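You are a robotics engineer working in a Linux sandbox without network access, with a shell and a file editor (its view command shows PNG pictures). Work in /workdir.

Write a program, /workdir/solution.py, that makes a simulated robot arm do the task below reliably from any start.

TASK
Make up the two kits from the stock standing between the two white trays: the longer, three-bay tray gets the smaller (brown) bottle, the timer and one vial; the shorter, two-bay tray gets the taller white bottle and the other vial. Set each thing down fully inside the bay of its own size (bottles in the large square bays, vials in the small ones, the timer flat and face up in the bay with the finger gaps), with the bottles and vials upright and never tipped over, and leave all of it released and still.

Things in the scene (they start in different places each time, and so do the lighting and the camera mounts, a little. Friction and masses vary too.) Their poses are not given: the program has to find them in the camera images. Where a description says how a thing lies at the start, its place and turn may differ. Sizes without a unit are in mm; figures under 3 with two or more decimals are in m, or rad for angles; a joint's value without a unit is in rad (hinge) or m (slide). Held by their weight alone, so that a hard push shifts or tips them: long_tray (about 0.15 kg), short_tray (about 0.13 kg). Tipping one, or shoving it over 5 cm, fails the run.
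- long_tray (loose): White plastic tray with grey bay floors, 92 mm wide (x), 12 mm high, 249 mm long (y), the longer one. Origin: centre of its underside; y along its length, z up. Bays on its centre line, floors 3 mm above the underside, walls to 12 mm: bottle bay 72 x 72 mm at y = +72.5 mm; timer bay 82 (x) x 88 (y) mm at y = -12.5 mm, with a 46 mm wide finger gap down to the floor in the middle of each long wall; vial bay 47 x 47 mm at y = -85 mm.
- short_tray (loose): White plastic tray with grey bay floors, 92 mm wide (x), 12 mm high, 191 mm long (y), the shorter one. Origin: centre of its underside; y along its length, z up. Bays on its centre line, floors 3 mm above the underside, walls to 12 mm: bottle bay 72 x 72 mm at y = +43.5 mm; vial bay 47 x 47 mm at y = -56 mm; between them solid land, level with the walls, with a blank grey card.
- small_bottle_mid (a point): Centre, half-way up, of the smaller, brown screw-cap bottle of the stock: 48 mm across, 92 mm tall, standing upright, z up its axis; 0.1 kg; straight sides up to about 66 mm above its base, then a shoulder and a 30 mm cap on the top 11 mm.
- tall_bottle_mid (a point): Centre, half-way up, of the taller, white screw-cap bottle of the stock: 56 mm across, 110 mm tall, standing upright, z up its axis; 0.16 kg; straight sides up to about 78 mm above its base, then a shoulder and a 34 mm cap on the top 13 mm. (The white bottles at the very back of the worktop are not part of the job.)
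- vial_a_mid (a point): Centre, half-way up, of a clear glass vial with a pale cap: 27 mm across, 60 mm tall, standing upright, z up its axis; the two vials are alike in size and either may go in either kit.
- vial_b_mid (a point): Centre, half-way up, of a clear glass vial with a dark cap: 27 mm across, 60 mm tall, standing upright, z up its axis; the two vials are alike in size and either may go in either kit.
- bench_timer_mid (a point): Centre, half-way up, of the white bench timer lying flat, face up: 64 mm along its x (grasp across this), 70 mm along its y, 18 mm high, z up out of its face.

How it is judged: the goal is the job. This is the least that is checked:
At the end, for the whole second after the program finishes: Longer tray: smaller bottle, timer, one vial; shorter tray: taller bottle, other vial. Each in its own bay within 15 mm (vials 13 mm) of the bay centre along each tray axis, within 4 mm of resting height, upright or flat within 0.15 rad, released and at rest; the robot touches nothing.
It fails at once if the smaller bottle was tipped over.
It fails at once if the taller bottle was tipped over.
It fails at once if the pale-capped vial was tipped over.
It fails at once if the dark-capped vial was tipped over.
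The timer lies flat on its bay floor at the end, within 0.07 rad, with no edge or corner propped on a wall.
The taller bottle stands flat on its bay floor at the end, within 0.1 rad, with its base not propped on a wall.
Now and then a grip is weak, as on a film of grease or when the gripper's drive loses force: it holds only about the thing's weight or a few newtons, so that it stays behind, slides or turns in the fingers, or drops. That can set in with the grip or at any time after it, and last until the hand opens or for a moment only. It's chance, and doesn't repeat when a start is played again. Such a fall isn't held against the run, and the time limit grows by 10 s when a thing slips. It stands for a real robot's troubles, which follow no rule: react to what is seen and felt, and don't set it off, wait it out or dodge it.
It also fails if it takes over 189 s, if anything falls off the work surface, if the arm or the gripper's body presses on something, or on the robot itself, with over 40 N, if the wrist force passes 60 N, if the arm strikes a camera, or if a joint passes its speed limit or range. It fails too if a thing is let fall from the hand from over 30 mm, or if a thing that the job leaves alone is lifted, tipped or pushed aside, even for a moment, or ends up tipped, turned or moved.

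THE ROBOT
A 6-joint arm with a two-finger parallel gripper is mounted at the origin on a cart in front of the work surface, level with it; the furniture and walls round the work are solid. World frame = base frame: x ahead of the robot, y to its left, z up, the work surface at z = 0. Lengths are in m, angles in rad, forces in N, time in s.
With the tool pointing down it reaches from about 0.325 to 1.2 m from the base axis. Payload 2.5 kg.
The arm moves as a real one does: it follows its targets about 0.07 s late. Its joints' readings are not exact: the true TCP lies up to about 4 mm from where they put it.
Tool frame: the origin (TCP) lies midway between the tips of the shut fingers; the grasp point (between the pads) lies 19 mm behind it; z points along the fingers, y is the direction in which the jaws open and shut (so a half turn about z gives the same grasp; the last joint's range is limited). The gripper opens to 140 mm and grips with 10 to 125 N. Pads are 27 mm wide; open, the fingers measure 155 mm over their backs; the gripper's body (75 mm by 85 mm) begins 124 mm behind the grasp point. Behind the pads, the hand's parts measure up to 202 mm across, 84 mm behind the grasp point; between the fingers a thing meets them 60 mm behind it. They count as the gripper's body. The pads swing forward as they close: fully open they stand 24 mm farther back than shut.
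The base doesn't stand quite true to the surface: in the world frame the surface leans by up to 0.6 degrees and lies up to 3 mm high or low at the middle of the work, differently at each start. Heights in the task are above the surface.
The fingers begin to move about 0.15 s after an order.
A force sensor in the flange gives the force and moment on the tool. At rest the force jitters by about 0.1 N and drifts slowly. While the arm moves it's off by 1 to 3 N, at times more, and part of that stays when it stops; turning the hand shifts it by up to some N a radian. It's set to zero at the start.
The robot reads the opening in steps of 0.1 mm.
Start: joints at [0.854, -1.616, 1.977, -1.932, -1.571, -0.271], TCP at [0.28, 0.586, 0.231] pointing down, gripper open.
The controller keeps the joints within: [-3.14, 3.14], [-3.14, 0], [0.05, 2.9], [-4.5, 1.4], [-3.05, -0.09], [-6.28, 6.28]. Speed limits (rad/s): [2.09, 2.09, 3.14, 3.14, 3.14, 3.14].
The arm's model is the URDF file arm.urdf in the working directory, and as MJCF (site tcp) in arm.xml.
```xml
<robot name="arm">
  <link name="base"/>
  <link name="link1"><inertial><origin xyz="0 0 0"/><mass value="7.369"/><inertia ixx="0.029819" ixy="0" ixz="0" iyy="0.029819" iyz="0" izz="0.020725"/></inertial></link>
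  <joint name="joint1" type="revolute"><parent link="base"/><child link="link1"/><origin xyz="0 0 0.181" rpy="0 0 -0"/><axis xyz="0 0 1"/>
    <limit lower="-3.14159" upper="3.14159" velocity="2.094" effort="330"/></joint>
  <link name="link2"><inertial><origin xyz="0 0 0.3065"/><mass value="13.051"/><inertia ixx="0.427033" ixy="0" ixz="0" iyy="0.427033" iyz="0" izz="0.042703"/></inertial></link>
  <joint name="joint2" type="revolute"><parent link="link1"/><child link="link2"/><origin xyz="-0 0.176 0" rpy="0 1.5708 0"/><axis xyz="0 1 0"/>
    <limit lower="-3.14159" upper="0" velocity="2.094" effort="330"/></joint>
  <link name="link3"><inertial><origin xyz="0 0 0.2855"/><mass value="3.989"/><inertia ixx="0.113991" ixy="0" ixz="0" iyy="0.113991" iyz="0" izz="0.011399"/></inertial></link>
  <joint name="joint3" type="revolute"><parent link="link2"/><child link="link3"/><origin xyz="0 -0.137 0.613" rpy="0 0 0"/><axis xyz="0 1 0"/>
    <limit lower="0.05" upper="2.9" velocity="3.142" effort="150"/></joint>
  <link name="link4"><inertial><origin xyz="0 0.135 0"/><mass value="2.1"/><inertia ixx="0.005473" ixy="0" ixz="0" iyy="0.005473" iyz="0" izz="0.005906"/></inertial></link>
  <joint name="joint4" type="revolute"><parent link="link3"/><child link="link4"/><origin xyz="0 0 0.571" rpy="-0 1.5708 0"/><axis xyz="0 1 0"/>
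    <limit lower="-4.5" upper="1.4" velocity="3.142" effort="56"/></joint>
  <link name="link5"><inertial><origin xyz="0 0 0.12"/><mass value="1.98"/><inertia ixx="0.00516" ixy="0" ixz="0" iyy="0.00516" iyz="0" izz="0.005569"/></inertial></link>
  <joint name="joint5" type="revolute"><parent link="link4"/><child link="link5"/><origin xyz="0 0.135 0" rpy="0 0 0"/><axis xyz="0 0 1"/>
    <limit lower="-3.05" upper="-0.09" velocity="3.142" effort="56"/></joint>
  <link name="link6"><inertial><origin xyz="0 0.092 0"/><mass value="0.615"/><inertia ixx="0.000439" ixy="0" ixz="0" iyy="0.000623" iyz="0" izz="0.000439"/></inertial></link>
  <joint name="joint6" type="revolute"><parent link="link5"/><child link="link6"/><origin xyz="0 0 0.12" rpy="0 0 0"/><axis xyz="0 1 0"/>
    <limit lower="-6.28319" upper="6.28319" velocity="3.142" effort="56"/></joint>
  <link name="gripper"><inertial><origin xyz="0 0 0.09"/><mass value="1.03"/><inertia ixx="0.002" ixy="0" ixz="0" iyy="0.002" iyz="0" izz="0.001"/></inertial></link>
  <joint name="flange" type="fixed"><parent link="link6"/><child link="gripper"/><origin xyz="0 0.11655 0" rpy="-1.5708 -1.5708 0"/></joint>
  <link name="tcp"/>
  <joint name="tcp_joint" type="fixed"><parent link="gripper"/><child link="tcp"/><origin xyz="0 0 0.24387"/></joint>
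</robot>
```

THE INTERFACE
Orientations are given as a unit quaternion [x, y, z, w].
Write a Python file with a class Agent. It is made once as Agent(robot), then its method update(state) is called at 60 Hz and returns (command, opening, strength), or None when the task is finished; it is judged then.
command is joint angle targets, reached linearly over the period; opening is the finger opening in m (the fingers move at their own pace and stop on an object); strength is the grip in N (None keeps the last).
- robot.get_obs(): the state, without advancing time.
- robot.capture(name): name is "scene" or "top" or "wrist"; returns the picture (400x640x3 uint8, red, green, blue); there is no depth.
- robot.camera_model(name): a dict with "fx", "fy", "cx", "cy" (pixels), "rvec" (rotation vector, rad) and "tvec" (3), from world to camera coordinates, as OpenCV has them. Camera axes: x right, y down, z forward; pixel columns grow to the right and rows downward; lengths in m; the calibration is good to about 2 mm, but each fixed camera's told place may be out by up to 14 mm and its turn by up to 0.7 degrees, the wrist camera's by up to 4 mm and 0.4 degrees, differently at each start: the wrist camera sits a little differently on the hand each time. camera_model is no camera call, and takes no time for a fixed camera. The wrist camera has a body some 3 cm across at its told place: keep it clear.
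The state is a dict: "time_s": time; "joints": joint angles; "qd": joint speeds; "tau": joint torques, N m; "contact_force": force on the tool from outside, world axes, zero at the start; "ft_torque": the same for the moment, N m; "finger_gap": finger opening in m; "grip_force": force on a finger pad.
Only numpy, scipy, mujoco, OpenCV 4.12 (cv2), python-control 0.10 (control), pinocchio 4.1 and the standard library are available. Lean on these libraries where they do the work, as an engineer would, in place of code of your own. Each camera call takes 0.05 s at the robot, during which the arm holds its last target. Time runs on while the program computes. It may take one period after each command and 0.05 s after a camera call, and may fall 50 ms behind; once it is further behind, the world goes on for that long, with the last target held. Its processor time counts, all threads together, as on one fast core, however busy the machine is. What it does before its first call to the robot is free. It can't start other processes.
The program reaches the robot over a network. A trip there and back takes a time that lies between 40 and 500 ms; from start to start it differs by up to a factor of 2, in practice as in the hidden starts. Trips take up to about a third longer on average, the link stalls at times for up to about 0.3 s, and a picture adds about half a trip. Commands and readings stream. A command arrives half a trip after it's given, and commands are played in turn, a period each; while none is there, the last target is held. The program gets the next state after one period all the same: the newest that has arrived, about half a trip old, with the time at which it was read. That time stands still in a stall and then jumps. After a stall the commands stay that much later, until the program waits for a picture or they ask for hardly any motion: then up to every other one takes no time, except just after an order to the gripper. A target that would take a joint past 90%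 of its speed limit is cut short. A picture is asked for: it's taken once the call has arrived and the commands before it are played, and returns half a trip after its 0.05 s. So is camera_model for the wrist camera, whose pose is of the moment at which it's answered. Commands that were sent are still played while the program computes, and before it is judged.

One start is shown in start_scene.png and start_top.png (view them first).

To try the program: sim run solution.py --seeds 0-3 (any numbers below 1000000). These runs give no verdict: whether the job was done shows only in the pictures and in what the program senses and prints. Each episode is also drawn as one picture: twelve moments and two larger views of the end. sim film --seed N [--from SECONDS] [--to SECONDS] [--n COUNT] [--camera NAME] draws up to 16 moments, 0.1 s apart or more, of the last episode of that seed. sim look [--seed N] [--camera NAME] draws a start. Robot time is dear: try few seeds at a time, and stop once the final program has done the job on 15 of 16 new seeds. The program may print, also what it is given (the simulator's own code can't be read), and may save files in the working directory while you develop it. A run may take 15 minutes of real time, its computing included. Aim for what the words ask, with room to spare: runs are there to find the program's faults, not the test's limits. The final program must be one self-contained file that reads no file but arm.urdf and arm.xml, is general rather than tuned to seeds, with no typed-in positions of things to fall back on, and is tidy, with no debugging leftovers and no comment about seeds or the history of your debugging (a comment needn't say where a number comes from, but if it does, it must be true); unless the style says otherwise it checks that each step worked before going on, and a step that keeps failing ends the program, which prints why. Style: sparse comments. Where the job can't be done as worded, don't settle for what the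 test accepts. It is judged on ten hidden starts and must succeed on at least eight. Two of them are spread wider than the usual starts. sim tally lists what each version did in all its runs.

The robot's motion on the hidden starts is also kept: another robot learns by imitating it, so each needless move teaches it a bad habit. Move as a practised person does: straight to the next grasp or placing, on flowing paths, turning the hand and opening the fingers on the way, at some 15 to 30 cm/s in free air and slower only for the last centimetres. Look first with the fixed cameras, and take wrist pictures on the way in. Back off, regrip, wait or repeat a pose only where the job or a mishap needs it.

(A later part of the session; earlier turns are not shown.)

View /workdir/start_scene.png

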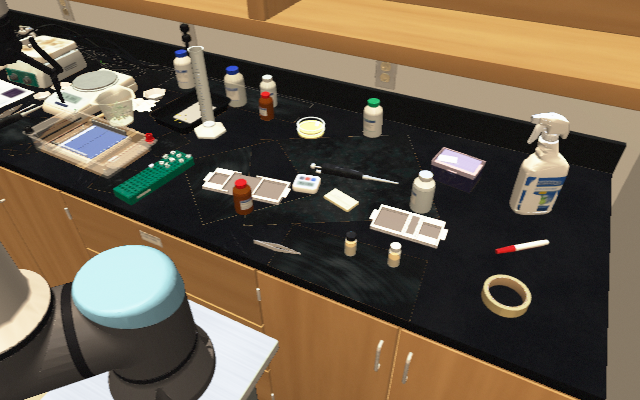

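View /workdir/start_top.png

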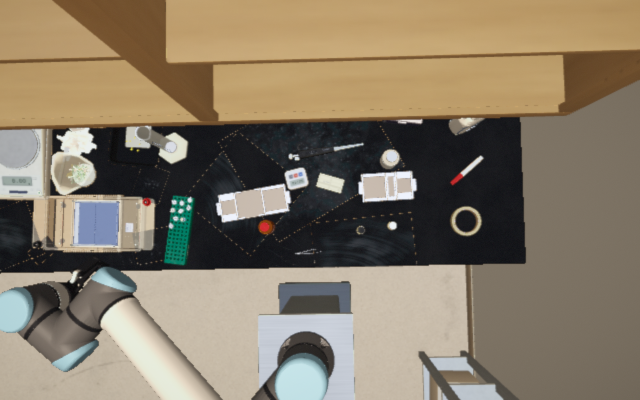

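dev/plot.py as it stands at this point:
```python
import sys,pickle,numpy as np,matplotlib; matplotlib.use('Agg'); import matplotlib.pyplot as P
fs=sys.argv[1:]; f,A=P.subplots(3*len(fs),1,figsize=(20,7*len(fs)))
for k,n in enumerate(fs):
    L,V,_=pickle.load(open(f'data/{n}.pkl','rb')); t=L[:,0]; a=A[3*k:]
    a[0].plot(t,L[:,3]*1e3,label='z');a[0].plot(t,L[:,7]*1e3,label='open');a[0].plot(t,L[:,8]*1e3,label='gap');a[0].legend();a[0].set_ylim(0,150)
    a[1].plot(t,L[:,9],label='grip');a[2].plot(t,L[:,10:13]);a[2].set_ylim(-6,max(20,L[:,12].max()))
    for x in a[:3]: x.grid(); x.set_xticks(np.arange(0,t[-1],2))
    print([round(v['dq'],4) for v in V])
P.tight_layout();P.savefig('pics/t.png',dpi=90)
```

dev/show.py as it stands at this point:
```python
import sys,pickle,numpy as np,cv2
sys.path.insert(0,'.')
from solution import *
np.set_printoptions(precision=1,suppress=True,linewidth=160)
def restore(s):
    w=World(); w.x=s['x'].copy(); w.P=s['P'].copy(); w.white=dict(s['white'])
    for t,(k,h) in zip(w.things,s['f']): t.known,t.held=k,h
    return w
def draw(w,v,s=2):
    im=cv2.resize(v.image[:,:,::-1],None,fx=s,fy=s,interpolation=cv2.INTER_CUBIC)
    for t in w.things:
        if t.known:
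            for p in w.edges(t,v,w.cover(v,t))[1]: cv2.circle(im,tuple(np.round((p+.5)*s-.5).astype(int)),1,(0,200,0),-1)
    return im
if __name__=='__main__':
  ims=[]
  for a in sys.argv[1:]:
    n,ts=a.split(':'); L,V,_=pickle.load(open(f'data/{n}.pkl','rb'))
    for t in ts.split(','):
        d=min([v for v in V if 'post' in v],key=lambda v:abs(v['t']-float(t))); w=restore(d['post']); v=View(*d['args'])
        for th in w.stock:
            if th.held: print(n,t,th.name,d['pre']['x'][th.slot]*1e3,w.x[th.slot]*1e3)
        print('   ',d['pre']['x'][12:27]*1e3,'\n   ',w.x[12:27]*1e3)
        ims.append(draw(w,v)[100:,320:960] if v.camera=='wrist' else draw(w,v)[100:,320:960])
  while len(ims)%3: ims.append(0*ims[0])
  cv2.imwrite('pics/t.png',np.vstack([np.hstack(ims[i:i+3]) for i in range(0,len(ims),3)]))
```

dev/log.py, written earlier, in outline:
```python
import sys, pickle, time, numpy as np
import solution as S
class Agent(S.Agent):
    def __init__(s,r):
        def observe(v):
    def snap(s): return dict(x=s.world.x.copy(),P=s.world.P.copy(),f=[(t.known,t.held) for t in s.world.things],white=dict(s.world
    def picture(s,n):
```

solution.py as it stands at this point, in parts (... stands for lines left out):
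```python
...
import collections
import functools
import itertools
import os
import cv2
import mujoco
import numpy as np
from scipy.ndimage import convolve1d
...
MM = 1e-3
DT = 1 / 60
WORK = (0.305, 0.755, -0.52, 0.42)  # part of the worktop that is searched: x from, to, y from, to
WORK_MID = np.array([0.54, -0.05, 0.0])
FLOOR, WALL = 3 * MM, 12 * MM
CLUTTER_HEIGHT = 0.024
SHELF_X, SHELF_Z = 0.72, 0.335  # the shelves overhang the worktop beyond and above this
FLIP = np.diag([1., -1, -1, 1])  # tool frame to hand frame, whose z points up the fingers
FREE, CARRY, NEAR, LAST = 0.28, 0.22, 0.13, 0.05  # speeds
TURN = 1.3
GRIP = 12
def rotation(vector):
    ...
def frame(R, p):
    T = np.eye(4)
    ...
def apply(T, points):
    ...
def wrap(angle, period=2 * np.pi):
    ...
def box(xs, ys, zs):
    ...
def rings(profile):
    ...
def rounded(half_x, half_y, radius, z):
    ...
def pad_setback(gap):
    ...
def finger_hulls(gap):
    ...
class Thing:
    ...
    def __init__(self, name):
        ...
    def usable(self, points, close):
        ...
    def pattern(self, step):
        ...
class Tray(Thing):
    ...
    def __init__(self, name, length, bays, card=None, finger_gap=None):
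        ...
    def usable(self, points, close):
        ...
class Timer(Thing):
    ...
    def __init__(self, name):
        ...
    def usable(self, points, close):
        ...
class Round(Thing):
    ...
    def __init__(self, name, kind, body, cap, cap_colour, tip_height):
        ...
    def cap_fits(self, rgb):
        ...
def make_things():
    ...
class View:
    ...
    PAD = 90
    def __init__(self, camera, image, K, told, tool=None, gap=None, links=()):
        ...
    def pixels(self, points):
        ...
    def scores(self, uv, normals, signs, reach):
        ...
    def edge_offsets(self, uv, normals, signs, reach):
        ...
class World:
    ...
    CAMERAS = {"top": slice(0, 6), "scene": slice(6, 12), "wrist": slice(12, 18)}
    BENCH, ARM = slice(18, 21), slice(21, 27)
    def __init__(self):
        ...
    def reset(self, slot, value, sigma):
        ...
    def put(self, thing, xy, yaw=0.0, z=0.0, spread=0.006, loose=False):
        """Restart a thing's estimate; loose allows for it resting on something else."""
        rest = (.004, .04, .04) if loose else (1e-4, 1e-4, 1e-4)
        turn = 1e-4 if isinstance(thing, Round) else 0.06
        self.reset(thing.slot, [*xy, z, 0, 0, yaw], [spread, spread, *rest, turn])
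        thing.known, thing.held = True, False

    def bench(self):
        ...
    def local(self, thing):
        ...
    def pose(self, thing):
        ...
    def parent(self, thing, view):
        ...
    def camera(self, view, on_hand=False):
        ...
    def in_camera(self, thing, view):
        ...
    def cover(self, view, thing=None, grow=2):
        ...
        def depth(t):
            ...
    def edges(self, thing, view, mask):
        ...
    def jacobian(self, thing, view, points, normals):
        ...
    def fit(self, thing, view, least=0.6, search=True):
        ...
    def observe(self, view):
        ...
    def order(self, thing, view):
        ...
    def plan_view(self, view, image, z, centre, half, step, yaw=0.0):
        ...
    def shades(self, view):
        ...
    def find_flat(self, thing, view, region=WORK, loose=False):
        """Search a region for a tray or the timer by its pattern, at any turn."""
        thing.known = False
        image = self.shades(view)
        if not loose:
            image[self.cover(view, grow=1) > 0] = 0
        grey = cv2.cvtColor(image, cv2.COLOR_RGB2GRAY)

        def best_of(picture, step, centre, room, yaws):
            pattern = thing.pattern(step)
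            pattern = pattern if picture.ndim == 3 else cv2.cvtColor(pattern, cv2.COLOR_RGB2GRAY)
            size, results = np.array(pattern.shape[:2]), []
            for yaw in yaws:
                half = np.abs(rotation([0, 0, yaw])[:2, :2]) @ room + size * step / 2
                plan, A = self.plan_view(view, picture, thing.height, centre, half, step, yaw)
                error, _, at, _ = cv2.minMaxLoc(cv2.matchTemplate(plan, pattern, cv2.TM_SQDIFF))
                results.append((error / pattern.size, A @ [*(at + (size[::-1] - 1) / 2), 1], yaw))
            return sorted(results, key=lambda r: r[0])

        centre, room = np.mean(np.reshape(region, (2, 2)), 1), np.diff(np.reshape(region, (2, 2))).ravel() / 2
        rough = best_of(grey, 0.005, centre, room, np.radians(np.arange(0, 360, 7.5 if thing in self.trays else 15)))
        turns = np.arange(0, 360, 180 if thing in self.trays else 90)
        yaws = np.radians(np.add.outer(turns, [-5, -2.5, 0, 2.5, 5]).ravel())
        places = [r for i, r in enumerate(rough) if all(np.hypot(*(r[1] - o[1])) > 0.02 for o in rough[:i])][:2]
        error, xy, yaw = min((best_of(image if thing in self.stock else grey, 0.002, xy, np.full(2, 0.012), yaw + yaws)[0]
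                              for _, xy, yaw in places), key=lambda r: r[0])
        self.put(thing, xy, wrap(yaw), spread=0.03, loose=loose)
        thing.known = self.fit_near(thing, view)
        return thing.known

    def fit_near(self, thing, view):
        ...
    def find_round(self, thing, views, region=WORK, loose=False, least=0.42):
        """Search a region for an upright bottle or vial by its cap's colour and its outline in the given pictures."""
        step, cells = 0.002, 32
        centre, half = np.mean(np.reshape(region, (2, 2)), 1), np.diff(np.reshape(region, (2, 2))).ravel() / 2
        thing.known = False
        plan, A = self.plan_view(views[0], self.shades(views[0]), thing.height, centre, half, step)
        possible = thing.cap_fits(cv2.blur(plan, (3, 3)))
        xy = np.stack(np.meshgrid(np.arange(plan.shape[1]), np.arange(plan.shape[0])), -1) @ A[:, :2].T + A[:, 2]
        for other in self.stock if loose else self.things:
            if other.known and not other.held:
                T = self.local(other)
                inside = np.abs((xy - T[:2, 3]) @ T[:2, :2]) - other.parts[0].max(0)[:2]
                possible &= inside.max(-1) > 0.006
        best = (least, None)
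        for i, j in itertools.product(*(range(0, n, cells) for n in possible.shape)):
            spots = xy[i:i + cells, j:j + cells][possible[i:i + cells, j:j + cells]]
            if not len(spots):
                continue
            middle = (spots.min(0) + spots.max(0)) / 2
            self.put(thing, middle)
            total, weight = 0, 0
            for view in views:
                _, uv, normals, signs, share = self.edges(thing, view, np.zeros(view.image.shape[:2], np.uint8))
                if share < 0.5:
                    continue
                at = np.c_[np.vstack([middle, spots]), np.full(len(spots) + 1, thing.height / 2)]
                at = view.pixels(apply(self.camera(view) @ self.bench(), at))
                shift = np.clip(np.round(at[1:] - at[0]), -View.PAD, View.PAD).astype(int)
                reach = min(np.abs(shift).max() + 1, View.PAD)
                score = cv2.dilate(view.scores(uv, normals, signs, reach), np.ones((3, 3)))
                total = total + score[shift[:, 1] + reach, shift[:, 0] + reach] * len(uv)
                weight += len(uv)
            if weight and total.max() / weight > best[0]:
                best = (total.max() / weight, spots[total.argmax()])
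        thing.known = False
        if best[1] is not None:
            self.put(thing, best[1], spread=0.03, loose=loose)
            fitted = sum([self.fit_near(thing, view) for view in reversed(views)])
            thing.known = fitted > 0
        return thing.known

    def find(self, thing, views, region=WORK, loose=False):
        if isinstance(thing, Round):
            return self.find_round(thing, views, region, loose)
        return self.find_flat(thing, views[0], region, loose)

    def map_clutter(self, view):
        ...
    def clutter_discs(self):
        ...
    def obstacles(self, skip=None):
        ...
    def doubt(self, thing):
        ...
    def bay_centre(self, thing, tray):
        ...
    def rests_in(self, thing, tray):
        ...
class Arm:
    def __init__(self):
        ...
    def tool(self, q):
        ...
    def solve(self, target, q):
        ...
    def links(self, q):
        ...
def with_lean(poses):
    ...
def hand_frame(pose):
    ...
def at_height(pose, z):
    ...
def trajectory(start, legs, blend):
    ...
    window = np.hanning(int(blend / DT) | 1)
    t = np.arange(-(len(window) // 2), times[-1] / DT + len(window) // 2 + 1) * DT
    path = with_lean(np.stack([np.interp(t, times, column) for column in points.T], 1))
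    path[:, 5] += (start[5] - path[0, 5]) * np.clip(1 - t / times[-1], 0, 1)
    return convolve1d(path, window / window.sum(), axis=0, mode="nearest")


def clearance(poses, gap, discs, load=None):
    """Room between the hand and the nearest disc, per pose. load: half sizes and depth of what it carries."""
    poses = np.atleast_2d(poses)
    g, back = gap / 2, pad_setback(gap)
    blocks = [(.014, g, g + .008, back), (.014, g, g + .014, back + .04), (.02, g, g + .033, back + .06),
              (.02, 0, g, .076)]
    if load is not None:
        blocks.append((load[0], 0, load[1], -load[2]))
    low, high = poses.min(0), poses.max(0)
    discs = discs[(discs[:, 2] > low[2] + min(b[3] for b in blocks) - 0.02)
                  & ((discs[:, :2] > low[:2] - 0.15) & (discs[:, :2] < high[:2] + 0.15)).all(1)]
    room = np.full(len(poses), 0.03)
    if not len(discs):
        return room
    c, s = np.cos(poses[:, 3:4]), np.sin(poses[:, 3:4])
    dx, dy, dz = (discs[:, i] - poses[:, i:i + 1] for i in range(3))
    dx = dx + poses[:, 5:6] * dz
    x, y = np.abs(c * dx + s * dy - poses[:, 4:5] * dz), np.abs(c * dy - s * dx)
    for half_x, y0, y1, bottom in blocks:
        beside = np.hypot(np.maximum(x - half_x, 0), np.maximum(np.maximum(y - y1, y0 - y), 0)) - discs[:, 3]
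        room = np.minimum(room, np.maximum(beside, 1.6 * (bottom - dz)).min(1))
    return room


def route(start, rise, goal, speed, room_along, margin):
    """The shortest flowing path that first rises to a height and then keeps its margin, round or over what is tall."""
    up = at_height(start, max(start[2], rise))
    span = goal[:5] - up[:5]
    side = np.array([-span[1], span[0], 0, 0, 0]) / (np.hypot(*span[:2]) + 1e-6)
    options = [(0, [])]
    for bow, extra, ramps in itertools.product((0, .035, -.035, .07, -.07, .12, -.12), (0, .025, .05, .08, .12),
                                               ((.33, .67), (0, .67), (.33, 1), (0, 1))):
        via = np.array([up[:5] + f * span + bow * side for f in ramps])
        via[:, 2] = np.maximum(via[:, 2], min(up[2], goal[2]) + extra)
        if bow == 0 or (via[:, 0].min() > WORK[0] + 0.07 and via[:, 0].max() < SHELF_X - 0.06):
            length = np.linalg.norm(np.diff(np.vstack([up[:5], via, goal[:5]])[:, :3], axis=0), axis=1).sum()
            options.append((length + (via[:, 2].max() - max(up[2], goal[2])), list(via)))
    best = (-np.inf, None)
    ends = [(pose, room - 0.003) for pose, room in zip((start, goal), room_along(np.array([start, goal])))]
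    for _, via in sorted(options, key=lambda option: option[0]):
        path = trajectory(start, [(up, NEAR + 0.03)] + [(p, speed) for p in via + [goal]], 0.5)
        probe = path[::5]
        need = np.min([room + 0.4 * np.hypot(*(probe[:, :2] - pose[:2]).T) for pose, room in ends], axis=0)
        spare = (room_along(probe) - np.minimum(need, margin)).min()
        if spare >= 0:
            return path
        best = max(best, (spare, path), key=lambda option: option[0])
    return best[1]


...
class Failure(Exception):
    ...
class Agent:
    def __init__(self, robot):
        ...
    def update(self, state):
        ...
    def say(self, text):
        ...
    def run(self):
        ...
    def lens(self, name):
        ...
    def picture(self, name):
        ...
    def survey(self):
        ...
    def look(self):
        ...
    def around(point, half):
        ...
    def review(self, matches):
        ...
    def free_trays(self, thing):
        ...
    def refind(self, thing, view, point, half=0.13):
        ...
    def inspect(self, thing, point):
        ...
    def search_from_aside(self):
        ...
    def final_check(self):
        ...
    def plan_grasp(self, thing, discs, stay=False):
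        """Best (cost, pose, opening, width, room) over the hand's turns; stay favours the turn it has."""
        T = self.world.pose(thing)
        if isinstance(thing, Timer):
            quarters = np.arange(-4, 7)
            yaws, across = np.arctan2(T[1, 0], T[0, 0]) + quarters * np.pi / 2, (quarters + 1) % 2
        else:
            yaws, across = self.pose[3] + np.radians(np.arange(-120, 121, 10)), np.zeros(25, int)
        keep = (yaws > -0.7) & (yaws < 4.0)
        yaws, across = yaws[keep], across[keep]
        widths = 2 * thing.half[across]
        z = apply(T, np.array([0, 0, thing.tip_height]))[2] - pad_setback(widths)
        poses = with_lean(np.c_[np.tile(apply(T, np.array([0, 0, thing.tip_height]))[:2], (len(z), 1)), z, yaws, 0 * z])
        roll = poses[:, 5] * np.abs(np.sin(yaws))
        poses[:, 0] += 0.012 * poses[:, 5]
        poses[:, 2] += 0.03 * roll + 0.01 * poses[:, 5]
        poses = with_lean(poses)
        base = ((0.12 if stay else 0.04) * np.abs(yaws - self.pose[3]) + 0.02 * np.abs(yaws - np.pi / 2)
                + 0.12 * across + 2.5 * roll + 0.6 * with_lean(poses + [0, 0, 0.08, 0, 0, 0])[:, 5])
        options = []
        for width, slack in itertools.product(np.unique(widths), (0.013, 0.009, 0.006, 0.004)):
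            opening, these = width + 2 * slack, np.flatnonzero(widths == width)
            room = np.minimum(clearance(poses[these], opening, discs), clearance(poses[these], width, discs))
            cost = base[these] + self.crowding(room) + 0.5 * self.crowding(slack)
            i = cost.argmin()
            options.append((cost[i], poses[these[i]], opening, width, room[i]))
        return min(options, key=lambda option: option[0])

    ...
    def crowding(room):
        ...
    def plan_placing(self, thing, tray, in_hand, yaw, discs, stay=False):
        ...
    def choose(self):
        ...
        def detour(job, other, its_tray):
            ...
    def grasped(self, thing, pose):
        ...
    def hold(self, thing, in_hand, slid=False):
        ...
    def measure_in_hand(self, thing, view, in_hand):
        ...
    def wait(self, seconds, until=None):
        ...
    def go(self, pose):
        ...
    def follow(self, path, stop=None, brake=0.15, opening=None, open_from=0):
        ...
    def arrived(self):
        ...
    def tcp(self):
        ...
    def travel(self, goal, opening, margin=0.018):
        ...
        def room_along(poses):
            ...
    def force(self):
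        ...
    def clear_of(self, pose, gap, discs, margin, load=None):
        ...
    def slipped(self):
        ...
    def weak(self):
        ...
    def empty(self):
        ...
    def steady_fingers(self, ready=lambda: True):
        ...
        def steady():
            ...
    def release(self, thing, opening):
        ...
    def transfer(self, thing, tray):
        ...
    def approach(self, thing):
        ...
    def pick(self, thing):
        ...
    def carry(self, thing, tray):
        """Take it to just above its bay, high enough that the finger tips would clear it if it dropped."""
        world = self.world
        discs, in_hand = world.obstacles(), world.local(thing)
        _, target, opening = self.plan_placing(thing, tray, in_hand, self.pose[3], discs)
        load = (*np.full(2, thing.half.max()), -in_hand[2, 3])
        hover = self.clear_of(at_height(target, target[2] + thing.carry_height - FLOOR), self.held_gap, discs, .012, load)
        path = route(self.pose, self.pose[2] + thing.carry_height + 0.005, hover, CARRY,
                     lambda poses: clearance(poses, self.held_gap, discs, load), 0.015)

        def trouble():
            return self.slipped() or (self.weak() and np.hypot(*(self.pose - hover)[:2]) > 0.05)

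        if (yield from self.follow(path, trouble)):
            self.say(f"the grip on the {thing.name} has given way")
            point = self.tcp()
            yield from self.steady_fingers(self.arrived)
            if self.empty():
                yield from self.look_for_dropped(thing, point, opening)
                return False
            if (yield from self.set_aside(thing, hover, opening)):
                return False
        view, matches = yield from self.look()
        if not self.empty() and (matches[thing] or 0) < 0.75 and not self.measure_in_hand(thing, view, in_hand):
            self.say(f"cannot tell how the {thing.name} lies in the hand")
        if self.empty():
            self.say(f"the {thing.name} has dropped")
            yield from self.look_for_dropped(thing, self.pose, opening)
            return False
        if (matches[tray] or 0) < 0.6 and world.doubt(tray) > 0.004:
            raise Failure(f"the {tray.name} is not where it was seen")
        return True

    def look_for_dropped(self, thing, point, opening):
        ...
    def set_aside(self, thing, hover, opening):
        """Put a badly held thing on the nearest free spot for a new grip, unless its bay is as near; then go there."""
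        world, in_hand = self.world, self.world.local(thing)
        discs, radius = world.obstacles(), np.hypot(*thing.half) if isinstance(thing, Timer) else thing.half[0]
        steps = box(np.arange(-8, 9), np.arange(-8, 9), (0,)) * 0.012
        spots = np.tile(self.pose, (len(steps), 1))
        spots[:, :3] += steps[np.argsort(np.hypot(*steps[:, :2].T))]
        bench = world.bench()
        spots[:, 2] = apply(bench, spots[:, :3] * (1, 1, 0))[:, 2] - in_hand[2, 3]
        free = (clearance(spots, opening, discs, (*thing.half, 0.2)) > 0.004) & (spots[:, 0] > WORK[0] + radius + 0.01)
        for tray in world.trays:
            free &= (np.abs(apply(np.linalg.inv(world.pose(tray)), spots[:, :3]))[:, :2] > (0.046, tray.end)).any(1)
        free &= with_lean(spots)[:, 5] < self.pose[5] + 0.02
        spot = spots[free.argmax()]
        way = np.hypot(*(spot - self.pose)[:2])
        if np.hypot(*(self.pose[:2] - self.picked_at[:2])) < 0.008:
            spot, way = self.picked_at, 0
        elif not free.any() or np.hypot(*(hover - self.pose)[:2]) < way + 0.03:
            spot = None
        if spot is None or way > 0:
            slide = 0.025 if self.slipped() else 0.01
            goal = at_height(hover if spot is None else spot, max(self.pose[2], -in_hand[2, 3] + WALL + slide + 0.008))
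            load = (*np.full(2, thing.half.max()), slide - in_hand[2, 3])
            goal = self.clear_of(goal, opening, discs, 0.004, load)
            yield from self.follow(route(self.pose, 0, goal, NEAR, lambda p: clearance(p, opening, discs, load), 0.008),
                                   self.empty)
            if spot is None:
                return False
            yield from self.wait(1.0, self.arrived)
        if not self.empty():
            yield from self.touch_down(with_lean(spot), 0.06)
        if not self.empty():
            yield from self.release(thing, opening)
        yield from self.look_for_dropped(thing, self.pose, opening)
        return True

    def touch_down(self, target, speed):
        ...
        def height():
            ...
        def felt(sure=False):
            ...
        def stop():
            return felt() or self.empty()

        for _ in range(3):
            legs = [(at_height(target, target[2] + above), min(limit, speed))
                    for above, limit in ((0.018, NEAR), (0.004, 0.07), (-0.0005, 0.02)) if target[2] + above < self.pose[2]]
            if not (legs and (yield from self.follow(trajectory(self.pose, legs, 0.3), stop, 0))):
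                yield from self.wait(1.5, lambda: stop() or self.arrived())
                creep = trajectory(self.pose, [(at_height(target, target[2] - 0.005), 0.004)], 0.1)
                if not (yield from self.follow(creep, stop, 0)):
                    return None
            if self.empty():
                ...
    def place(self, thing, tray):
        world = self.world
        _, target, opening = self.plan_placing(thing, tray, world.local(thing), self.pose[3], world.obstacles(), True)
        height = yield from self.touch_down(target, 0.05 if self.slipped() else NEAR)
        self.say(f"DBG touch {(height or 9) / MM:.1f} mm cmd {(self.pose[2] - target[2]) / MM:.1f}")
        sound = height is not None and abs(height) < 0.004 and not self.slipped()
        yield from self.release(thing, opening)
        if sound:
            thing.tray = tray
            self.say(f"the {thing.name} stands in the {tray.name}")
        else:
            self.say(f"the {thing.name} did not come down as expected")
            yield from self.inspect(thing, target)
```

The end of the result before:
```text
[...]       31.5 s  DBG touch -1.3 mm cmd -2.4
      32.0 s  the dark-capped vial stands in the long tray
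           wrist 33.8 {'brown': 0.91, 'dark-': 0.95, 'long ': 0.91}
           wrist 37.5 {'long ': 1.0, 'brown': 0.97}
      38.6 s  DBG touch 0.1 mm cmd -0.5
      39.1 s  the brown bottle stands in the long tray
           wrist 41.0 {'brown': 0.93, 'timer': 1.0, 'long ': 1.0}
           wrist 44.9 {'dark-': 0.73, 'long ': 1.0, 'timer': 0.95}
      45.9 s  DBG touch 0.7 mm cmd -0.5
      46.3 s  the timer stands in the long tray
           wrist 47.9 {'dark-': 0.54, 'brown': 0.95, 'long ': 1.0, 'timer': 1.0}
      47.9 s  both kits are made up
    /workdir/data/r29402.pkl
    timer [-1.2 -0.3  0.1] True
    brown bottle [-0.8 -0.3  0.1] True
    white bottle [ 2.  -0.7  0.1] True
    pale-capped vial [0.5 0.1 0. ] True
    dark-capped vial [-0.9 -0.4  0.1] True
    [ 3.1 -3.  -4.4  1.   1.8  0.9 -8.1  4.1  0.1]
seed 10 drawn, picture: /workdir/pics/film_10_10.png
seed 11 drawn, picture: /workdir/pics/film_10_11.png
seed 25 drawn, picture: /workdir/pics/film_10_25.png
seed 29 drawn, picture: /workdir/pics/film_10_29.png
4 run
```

```bash
cd /workdir; python dev/plot.py r35344 r29402 >/dev/null; cp pics/t.png pics/t2.png; python dev/show.py r35344:9.4,13.7 r29402:16.5,47.9 r24567:31.9,43.2; sim film --seed 29 --from 13.6 --to 16.2 --n 12 --camera wrist
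```

View /workdir/pics/t2.png

View /workdir/pics/t.png

```text
r35344 9.4 pale-capped vial [ -0.    0.  -26.7   0.    1.3   0. ] [  0.    0.1 -26.7  -0.1   1.2   0. ]
    [ 1.9 -3.7 -0.9 -0.1 -0.4  0.9  2.4  8.1 -3.6 -0.2 -0.2 -0.  -0.  -0.   0.1] 
    [ 3.5 -4.   0.2 -1.3  0.2 -0.   0.4  9.1 -2.8 -0.3  0.2  0.1 -0.3 -0.4 -0.5]
    [ 3.5 -4.   0.2 -1.3  0.2 -0.   0.4  9.1 -2.8 -0.3  0.2  0.1 -0.3 -0.4 -0.5] 
    [ 4.6 -3.4  0.3 -1.4  0.4 -0.   0.2  9.  -2.6 -0.3  0.1  0.  -0.1 -0.3 -0.2]
    [ 1.1 -2.2 -0.6  0.9  0.6  0.3 -4.   4.7  0.5 -0.4  0.2 -0.1 -0.5 -0.7 -0.1] 
    [ 1.6 -1.9 -0.7  0.9  0.7  0.3 -4.5  4.8  0.3 -0.1  0.2 -0.1 -0.3 -0.7  0.1]
    [ 3.9 -3.  -4.5  1.   2.   0.9 -8.5  4.1  0.   0.2 -0.1  0.  -0.2  0.5  0.7] 
    [ 3.1 -3.  -4.4  1.   1.8  0.9 -8.1  4.1  0.1  0.2  0.2 -0.1  0.2  0.7 -0.4]
r24567 31.9 pale-capped vial [  0.1   0.  -26.7   0.   -3.2   0. ] [ -0.2  -0.  -26.8   0.2  -1.2   0. ]
    [ 0.5 -6.4 -3.4 -1.2  1.6  2.5  3.9  7.4 -1.4 -0.1  0.1 -0.2  0.4 -0.1  0.3] 
    [-0.  -6.8 -3.4 -1.1  1.5  2.6  4.2  6.9 -1.3 -0.1  0.1  0.2 -0.4 -0.6  0.2]
    [ 0.6 -5.3 -2.8 -1.5  1.8  2.8  4.1  8.9 -1.3  0.2 -0.   0.  -0.1  0.6  0.5] 
    [ 0.8 -6.  -2.8 -1.3  1.8  2.8  4.1  8.6 -1.2  0.2 -0.1 -0.1  0.4  0.4 -0.4]
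picture: /workdir/pics/part_0_29.png
```

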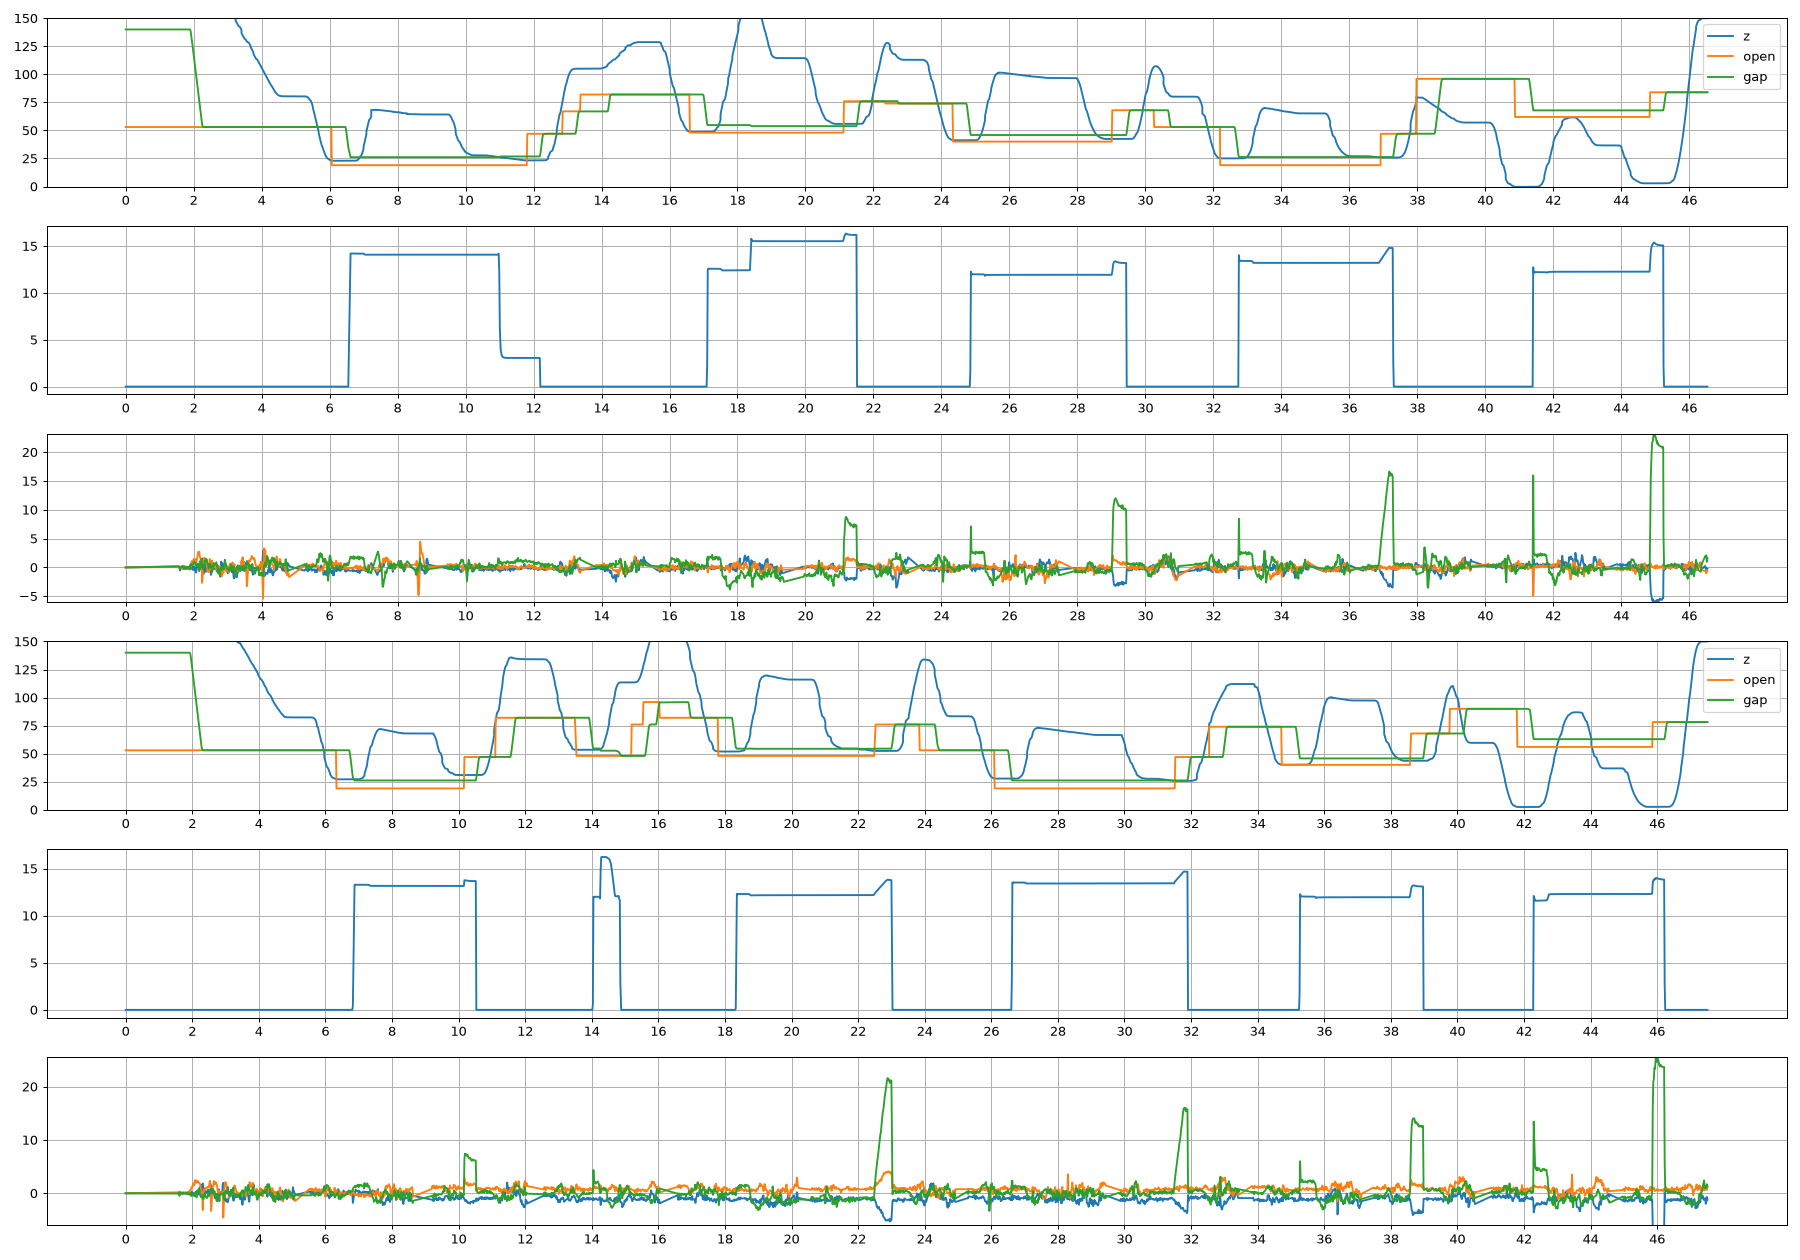

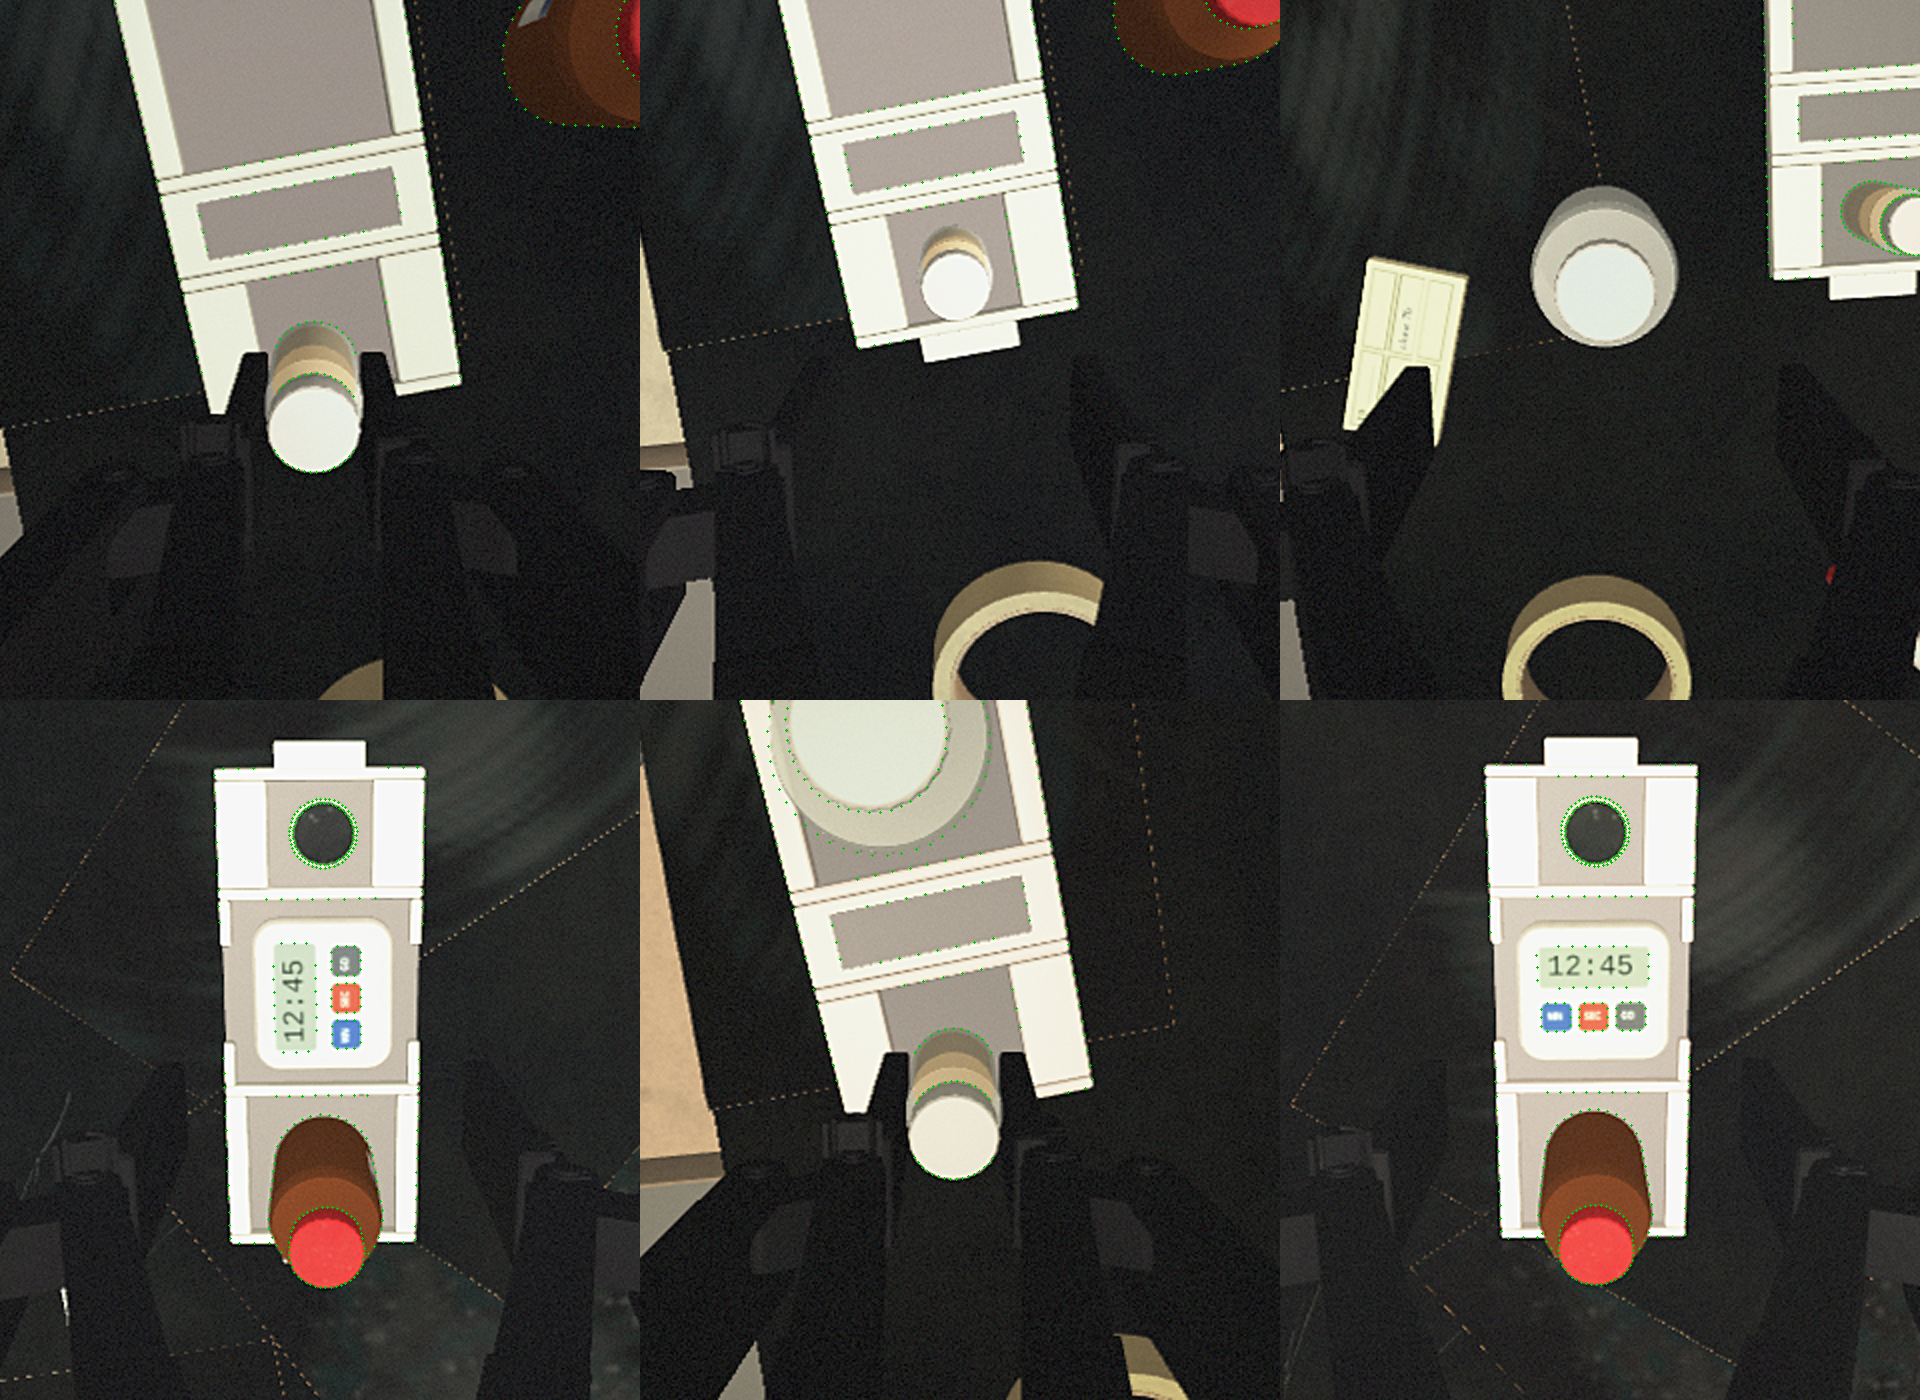

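```bash
cd /workdir; python - <<'E'
s=open('solution.py').read()
def rep(a,b):
    global s
    assert s.count(a)==1,(s.count(a),a); s=s.replace(a,b)
rep('''        if isinstance(thing, Round):
            return self.find_round(thing, views, region, loose)
        return self.find_flat(thing, views[0], region, loose)
''','''        """loose allows for a thing that has been dropped, and so may stand in a tray or on something."""
        if isinstance(thing, Round):
            self.find_round(thing, views, region, loose)
        else:
            self.find_flat(thing, views[0], region, loose)
        if thing.known and loose:
            self.settle(thing, views[0])
        return thing.known

    def over_tray(self, points):
        return np.any([(np.abs(apply(np.linalg.inv(self.pose(tray)), points))[..., :2] < (0.046, tray.end)).all(-1)
                       for tray in self.trays], axis=0)

    def settle(self, thing, view):
        """Take a dropped thing's height from what lies beneath it, which is surer than its size in a picture."""
        T, state = self.pose(thing), self.x[thing.slot].copy()
        near = np.abs((self.obstacles(thing)[:, :2] - T[:2, 3]) @ T[:2, :2]) / (thing.half - 0.002)
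        propped = (np.linalg.norm(near, 2 if isinstance(thing, Round) else 5, axis=1) < 1).any()
        z = 0.009 if propped else FLOOR * self.over_tray(T[:3, 3])
        self.put(thing, state[:2], state[5], z, 0.003, propped)
        self.fit(thing, view)
''')
rep("rest = (.004, .04, .04) if loose","rest = (.002, .06, .06) if loose")
rep("self.put(thing, xy, wrap(yaw), spread=0.03, loose=loose)","self.put(thing, xy, wrap(yaw), 0.004 * loose, 0.03, loose)")
rep("self.put(thing, best[1], spread=0.03, loose=loose)","self.put(thing, best[1], 0, 0.004 * loose, 0.03, loose)")
rep('''        for tray in world.trays:
            free &= (np.abs(apply(np.linalg.inv(world.pose(tray)), spots[:, :3]))[:, :2] > (0.046, tray.end)).any(1)
        free &= with_lean''','''        free &= ~world.over_tray(spots[:, :3])
        free &= with_lean''')
rep("def clearance(poses, gap, discs, load=None):","def clearance(poses, gap, discs, load=None, enough=0.03):")
rep("min(b[3] for b in blocks) - 0.02)","min(b[3] for b in blocks) - enough / 1.6)")
rep("room = np.full(len(poses), 0.03)","room = np.full(len(poses), enough)")
rep("        probe = path[::5]\n","        probe = path[np.argmax(np.abs(path - start)[:, [0, 1, 3]].max(1) > 0.001)::4]\n")
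rep("        spare = (room_along(probe) - np.minimum(need, margin)).min()\n","        spare = (np.r_[room_along(probe[:4]), room_along(probe[3:])[1:] if len(probe) > 4 else []] - np.minimum(need, margin)).min()\n")
rep("        spare = (np.r_[room_along(probe[:4]), room_along(probe[3:])[1:] if len(probe) > 4 else []] - np.minimum(need, margin)).min()\n",
    "        room = np.concatenate([room_along(probe[i:i + 8]) for i in range(0, len(probe), 8)])\n        spare = (room - np.minimum(need, margin)).min()\n")
rep("lambda poses: clearance(poses, self.held_gap, discs, load), 0.015)","lambda poses: clearance(poses, self.held_gap, discs, load, 0.015), 0.015)")
rep("room - 0.003) for pose","room - 0.002) for pose")
rep('''        for width, slack in itertools.product(np.unique(widths), (0.013, 0.009, 0.006, 0.004)):
            opening, these = width + 2 * slack, np.flatnonzero(widths == width)
            room = np.minimum(clearance(poses[these], opening, discs), clearance(poses[these], width, discs))
            cost = base[these] + self.crowding(room) + 0.5 * self.crowding(slack)
            i = cost.argmin()
            options.append((cost[i], poses[these[i]], opening, width, room[i]))
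''','''        for width, slack, higher in itertools.product(np.unique(widths), (0.013, 0.009, 0.006, 0.004), (0, 0.004)):
            opening, these = width + 2 * slack, poses[widths == width] + [0, 0, higher, 0, 0, 0]
            room = np.minimum(clearance(these, opening, discs), clearance(these, width, discs))
            cost = base[widths == width] + self.crowding(room) + 0.5 * self.crowding(slack) + 25 * higher
            i = cost.argmin()
            options.append((cost[i], with_lean(these[i]), opening, width, room[i]))
''')
rep('''                if not (yield from self.follow(creep, stop, 0)):
                    return None
''','''                yield from self.follow(creep, lambda: stop() or self.weak(), 0)
                if not felt():
                    return None
''')
rep('''        self.say(f"DBG touch {(height or 9) / MM:.1f} mm cmd {(self.pose[2] - target[2]) / MM:.1f}")\n''','')
open('solution.py','w').write(s)
E
cat > dev/drop.py <<'E'
import sys, numpy as np
sys.path.insert(0,'/workdir'); sys.path.insert(0,'/workdir/dev')
import log, solution as S
class Agent(log.Agent):
    done=None; n=0
    def update(s,st):
        if s.done is None: s.done=set(); s.rng=np.random.default_rng(); s.d=s.rng.uniform(.02,.2)
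        r=super().update(st)
        if r is None: return r
        h=[t for t in s.world.stock if t.held and t not in s.done]
        if h and np.hypot(*(s.pose-s.picked_at)[:2])>s.d:
            s.done.add(h[0]); s.n=8; s.say(f'TEST drop {h[0].name} at {s.pose[:3].round(3)}'); s.d=s.rng.uniform(.02,.2)
        if s.n: s.n-=1; return r[0],s.held_gap+.005,r[2]
        return r
E
sed -i 's/^            print(.      .,v.camera.*; return m/            return m/' dev/log.py
export OMP_NUM_THREADS=1 OPENBLAS_NUM_THREADS=1; python dev/t5.py 10 18 | cut -c1-170; sim run dev/drop.py --seeds 13,24
```

```text
10 T30 qd0.52 q3 2.52 z0.12 cpu0.74,0.07,0.24 dar y1.1 r18 s13 | bro y1.5 r30 s13 | whi y1.5 r30 s13 | pal y1.5 r30 s13 | tim y3.0 r24 s13 X
11 T27 qd0.45 q3 2.48 z0.12 cpu0.71,0.17,0.35 bro y1.1 r30 s13 | pal y1.5 r13 s9 | tim y2.1 r19 s13 L0.03 | dar y1.6 r13 s13 | whi y1.6 r30 s13
12 T29 qd0.27 q3 2.48 z0.12 cpu0.66,0.06,0.19 bro y1.1 r17 s13 | tim y1.5 r17 s13 | pal y1.1 r12 s13 | whi y1.5 r30 s13 | dar y1.5 r30 s13
13 T29 qd0.28 q3 2.49 z0.14 cpu0.68,0.04,0.16 pal y1.1 r30 s13 | bro y1.5 r30 s13 | dar y1.5 r30 s13 | whi y1.5 r30 s13 | tim y1.8 r22 s13
14 T31 qd0.31 q3 2.53 z0.14 cpu0.66,0.06,0.25 whi y1.1 r30 s13 | dar y1.5 r17 s13 | bro y1.5 r15 s13 | tim y1.5 r14 s9 | pal y1.5 r30 s13
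15 T33 qd0.32 q3 2.47 z0.15 cpu0.67,0.08,0.43 pal y2.0 r11 s13 | bro y1.6 r30 s13 | whi y1.6 r30 s13 | dar y1.6 r30 s13 | tim y1.4 r30 s13
16 T30 qd0.33 q3 2.60 z0.14 cpu0.63,0.04,0.14 bro y1.1 r30 s13 | pal y1.5 r30 s13 | tim y1.7 r30 s13 | dar y1.6 r25 s13 | whi y1.6 r30 s13
17 T30 qd0.33 q3 2.60 z0.12 cpu0.64,0.06,0.15 dar y1.1 r23 s13 | whi y1.5 r25 s13 | pal y1.5 r30 s13 | tim y1.1 r30 s13 | bro y1.5 r30 s13
seed 13: ran (49.54 s, 1.82 s of it while the program computed)
  peaks (forces smoothed over 0.04 s; joint_speed as a share of its limit): {'wrist_N': 52.91, 'joint_speed': 0.27}
  printed:
       6.8 s  TEST drop pale-capped vial at [0.58  0.165 0.067]
       7.8 s  the pale-capped vial has dropped
      13.3 s  TEST drop brown bottle at [ 0.526 -0.114  0.102]
      13.9 s  the grip on the brown bottle has given way
      17.0 s  the brown bottle is not standing where it was let go
      21.5 s  TEST drop white bottle at [ 0.511 -0.016  0.139]
      22.2 s  the grip on the white bottle has given way
      25.5 s  the white bottle is not standing where it was let go
      29.7 s  TEST drop timer at [ 0.598 -0.174  0.039]
      30.3 s  the grip on the timer has given way
      33.2 s  the timer is not standing where it was let go
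      37.1 s  TEST drop dark-capped vial at [ 0.56  -0.262  0.069]
      37.7 s  the grip on the dark-capped vial has given way
      42.2 s  the dark-capped vial did not come down as expected
      47.9 s  giving up: not to be found standing on the worktop: timer, brown bottle, white bottle
    /workdir/data/r58163.pkl
    pale-capped vial [-4.5 -5.9  0.1] True
    dark-capped vial [-3.6  7.   0. ] True
    [ 7.2  0.2  2.4  2.5  0.4 -0.9  2.6 10.6 -2.4]
seed 24: ran (47.08 s, 1.65 s of it while the program computed)
  peaks (forces smoothed over 0.04 s; joint_speed as a share of its limit): {'wrist_N': 31.08, 'joint_speed': 0.31}
  printed:
       7.9 s  TEST drop timer at [ 0.554 -0.221  0.037]
       8.6 s  the grip on the timer has given way
      11.5 s  the timer is not standing where it was let go
      16.4 s  TEST drop white bottle at [ 0.406 -0.027  0.117]
      16.9 s  the grip on the white bottle has given way
      19.8 s  the white bottle is not standing where it was let go
      24.0 s  TEST drop dark-capped vial at [0.443 0.13  0.069]
      24.6 s  the grip on the dark-capped vial has given way
      27.3 s  the dark-capped vial is not standing where it was let go
      34.7 s  the pale-capped vial stands in the short tray
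      39.8 s  TEST drop brown bottle at [ 0.512 -0.263  0.099]
      40.3 s  the grip on the brown bottle has given way
      43.1 s  the brown bottle is not standing where it was let go
      45.4 s  giving up: not to be found standing on the worktop: timer, brown bottle, white bottle, dark-capped vial
    /workdir/data/r21433.pkl
    pale-capped vial [-0.  -0.1  0. ] False
    [ 7.5 -4.8 -1.5 -1.8 -0.2  2.   7.  -2.4 -0.4]
seed 13 drawn, picture: /workdir/pics/film_12_13.png
seed 24 drawn, picture: /workdir/pics/film_12_24.png
2 run
```

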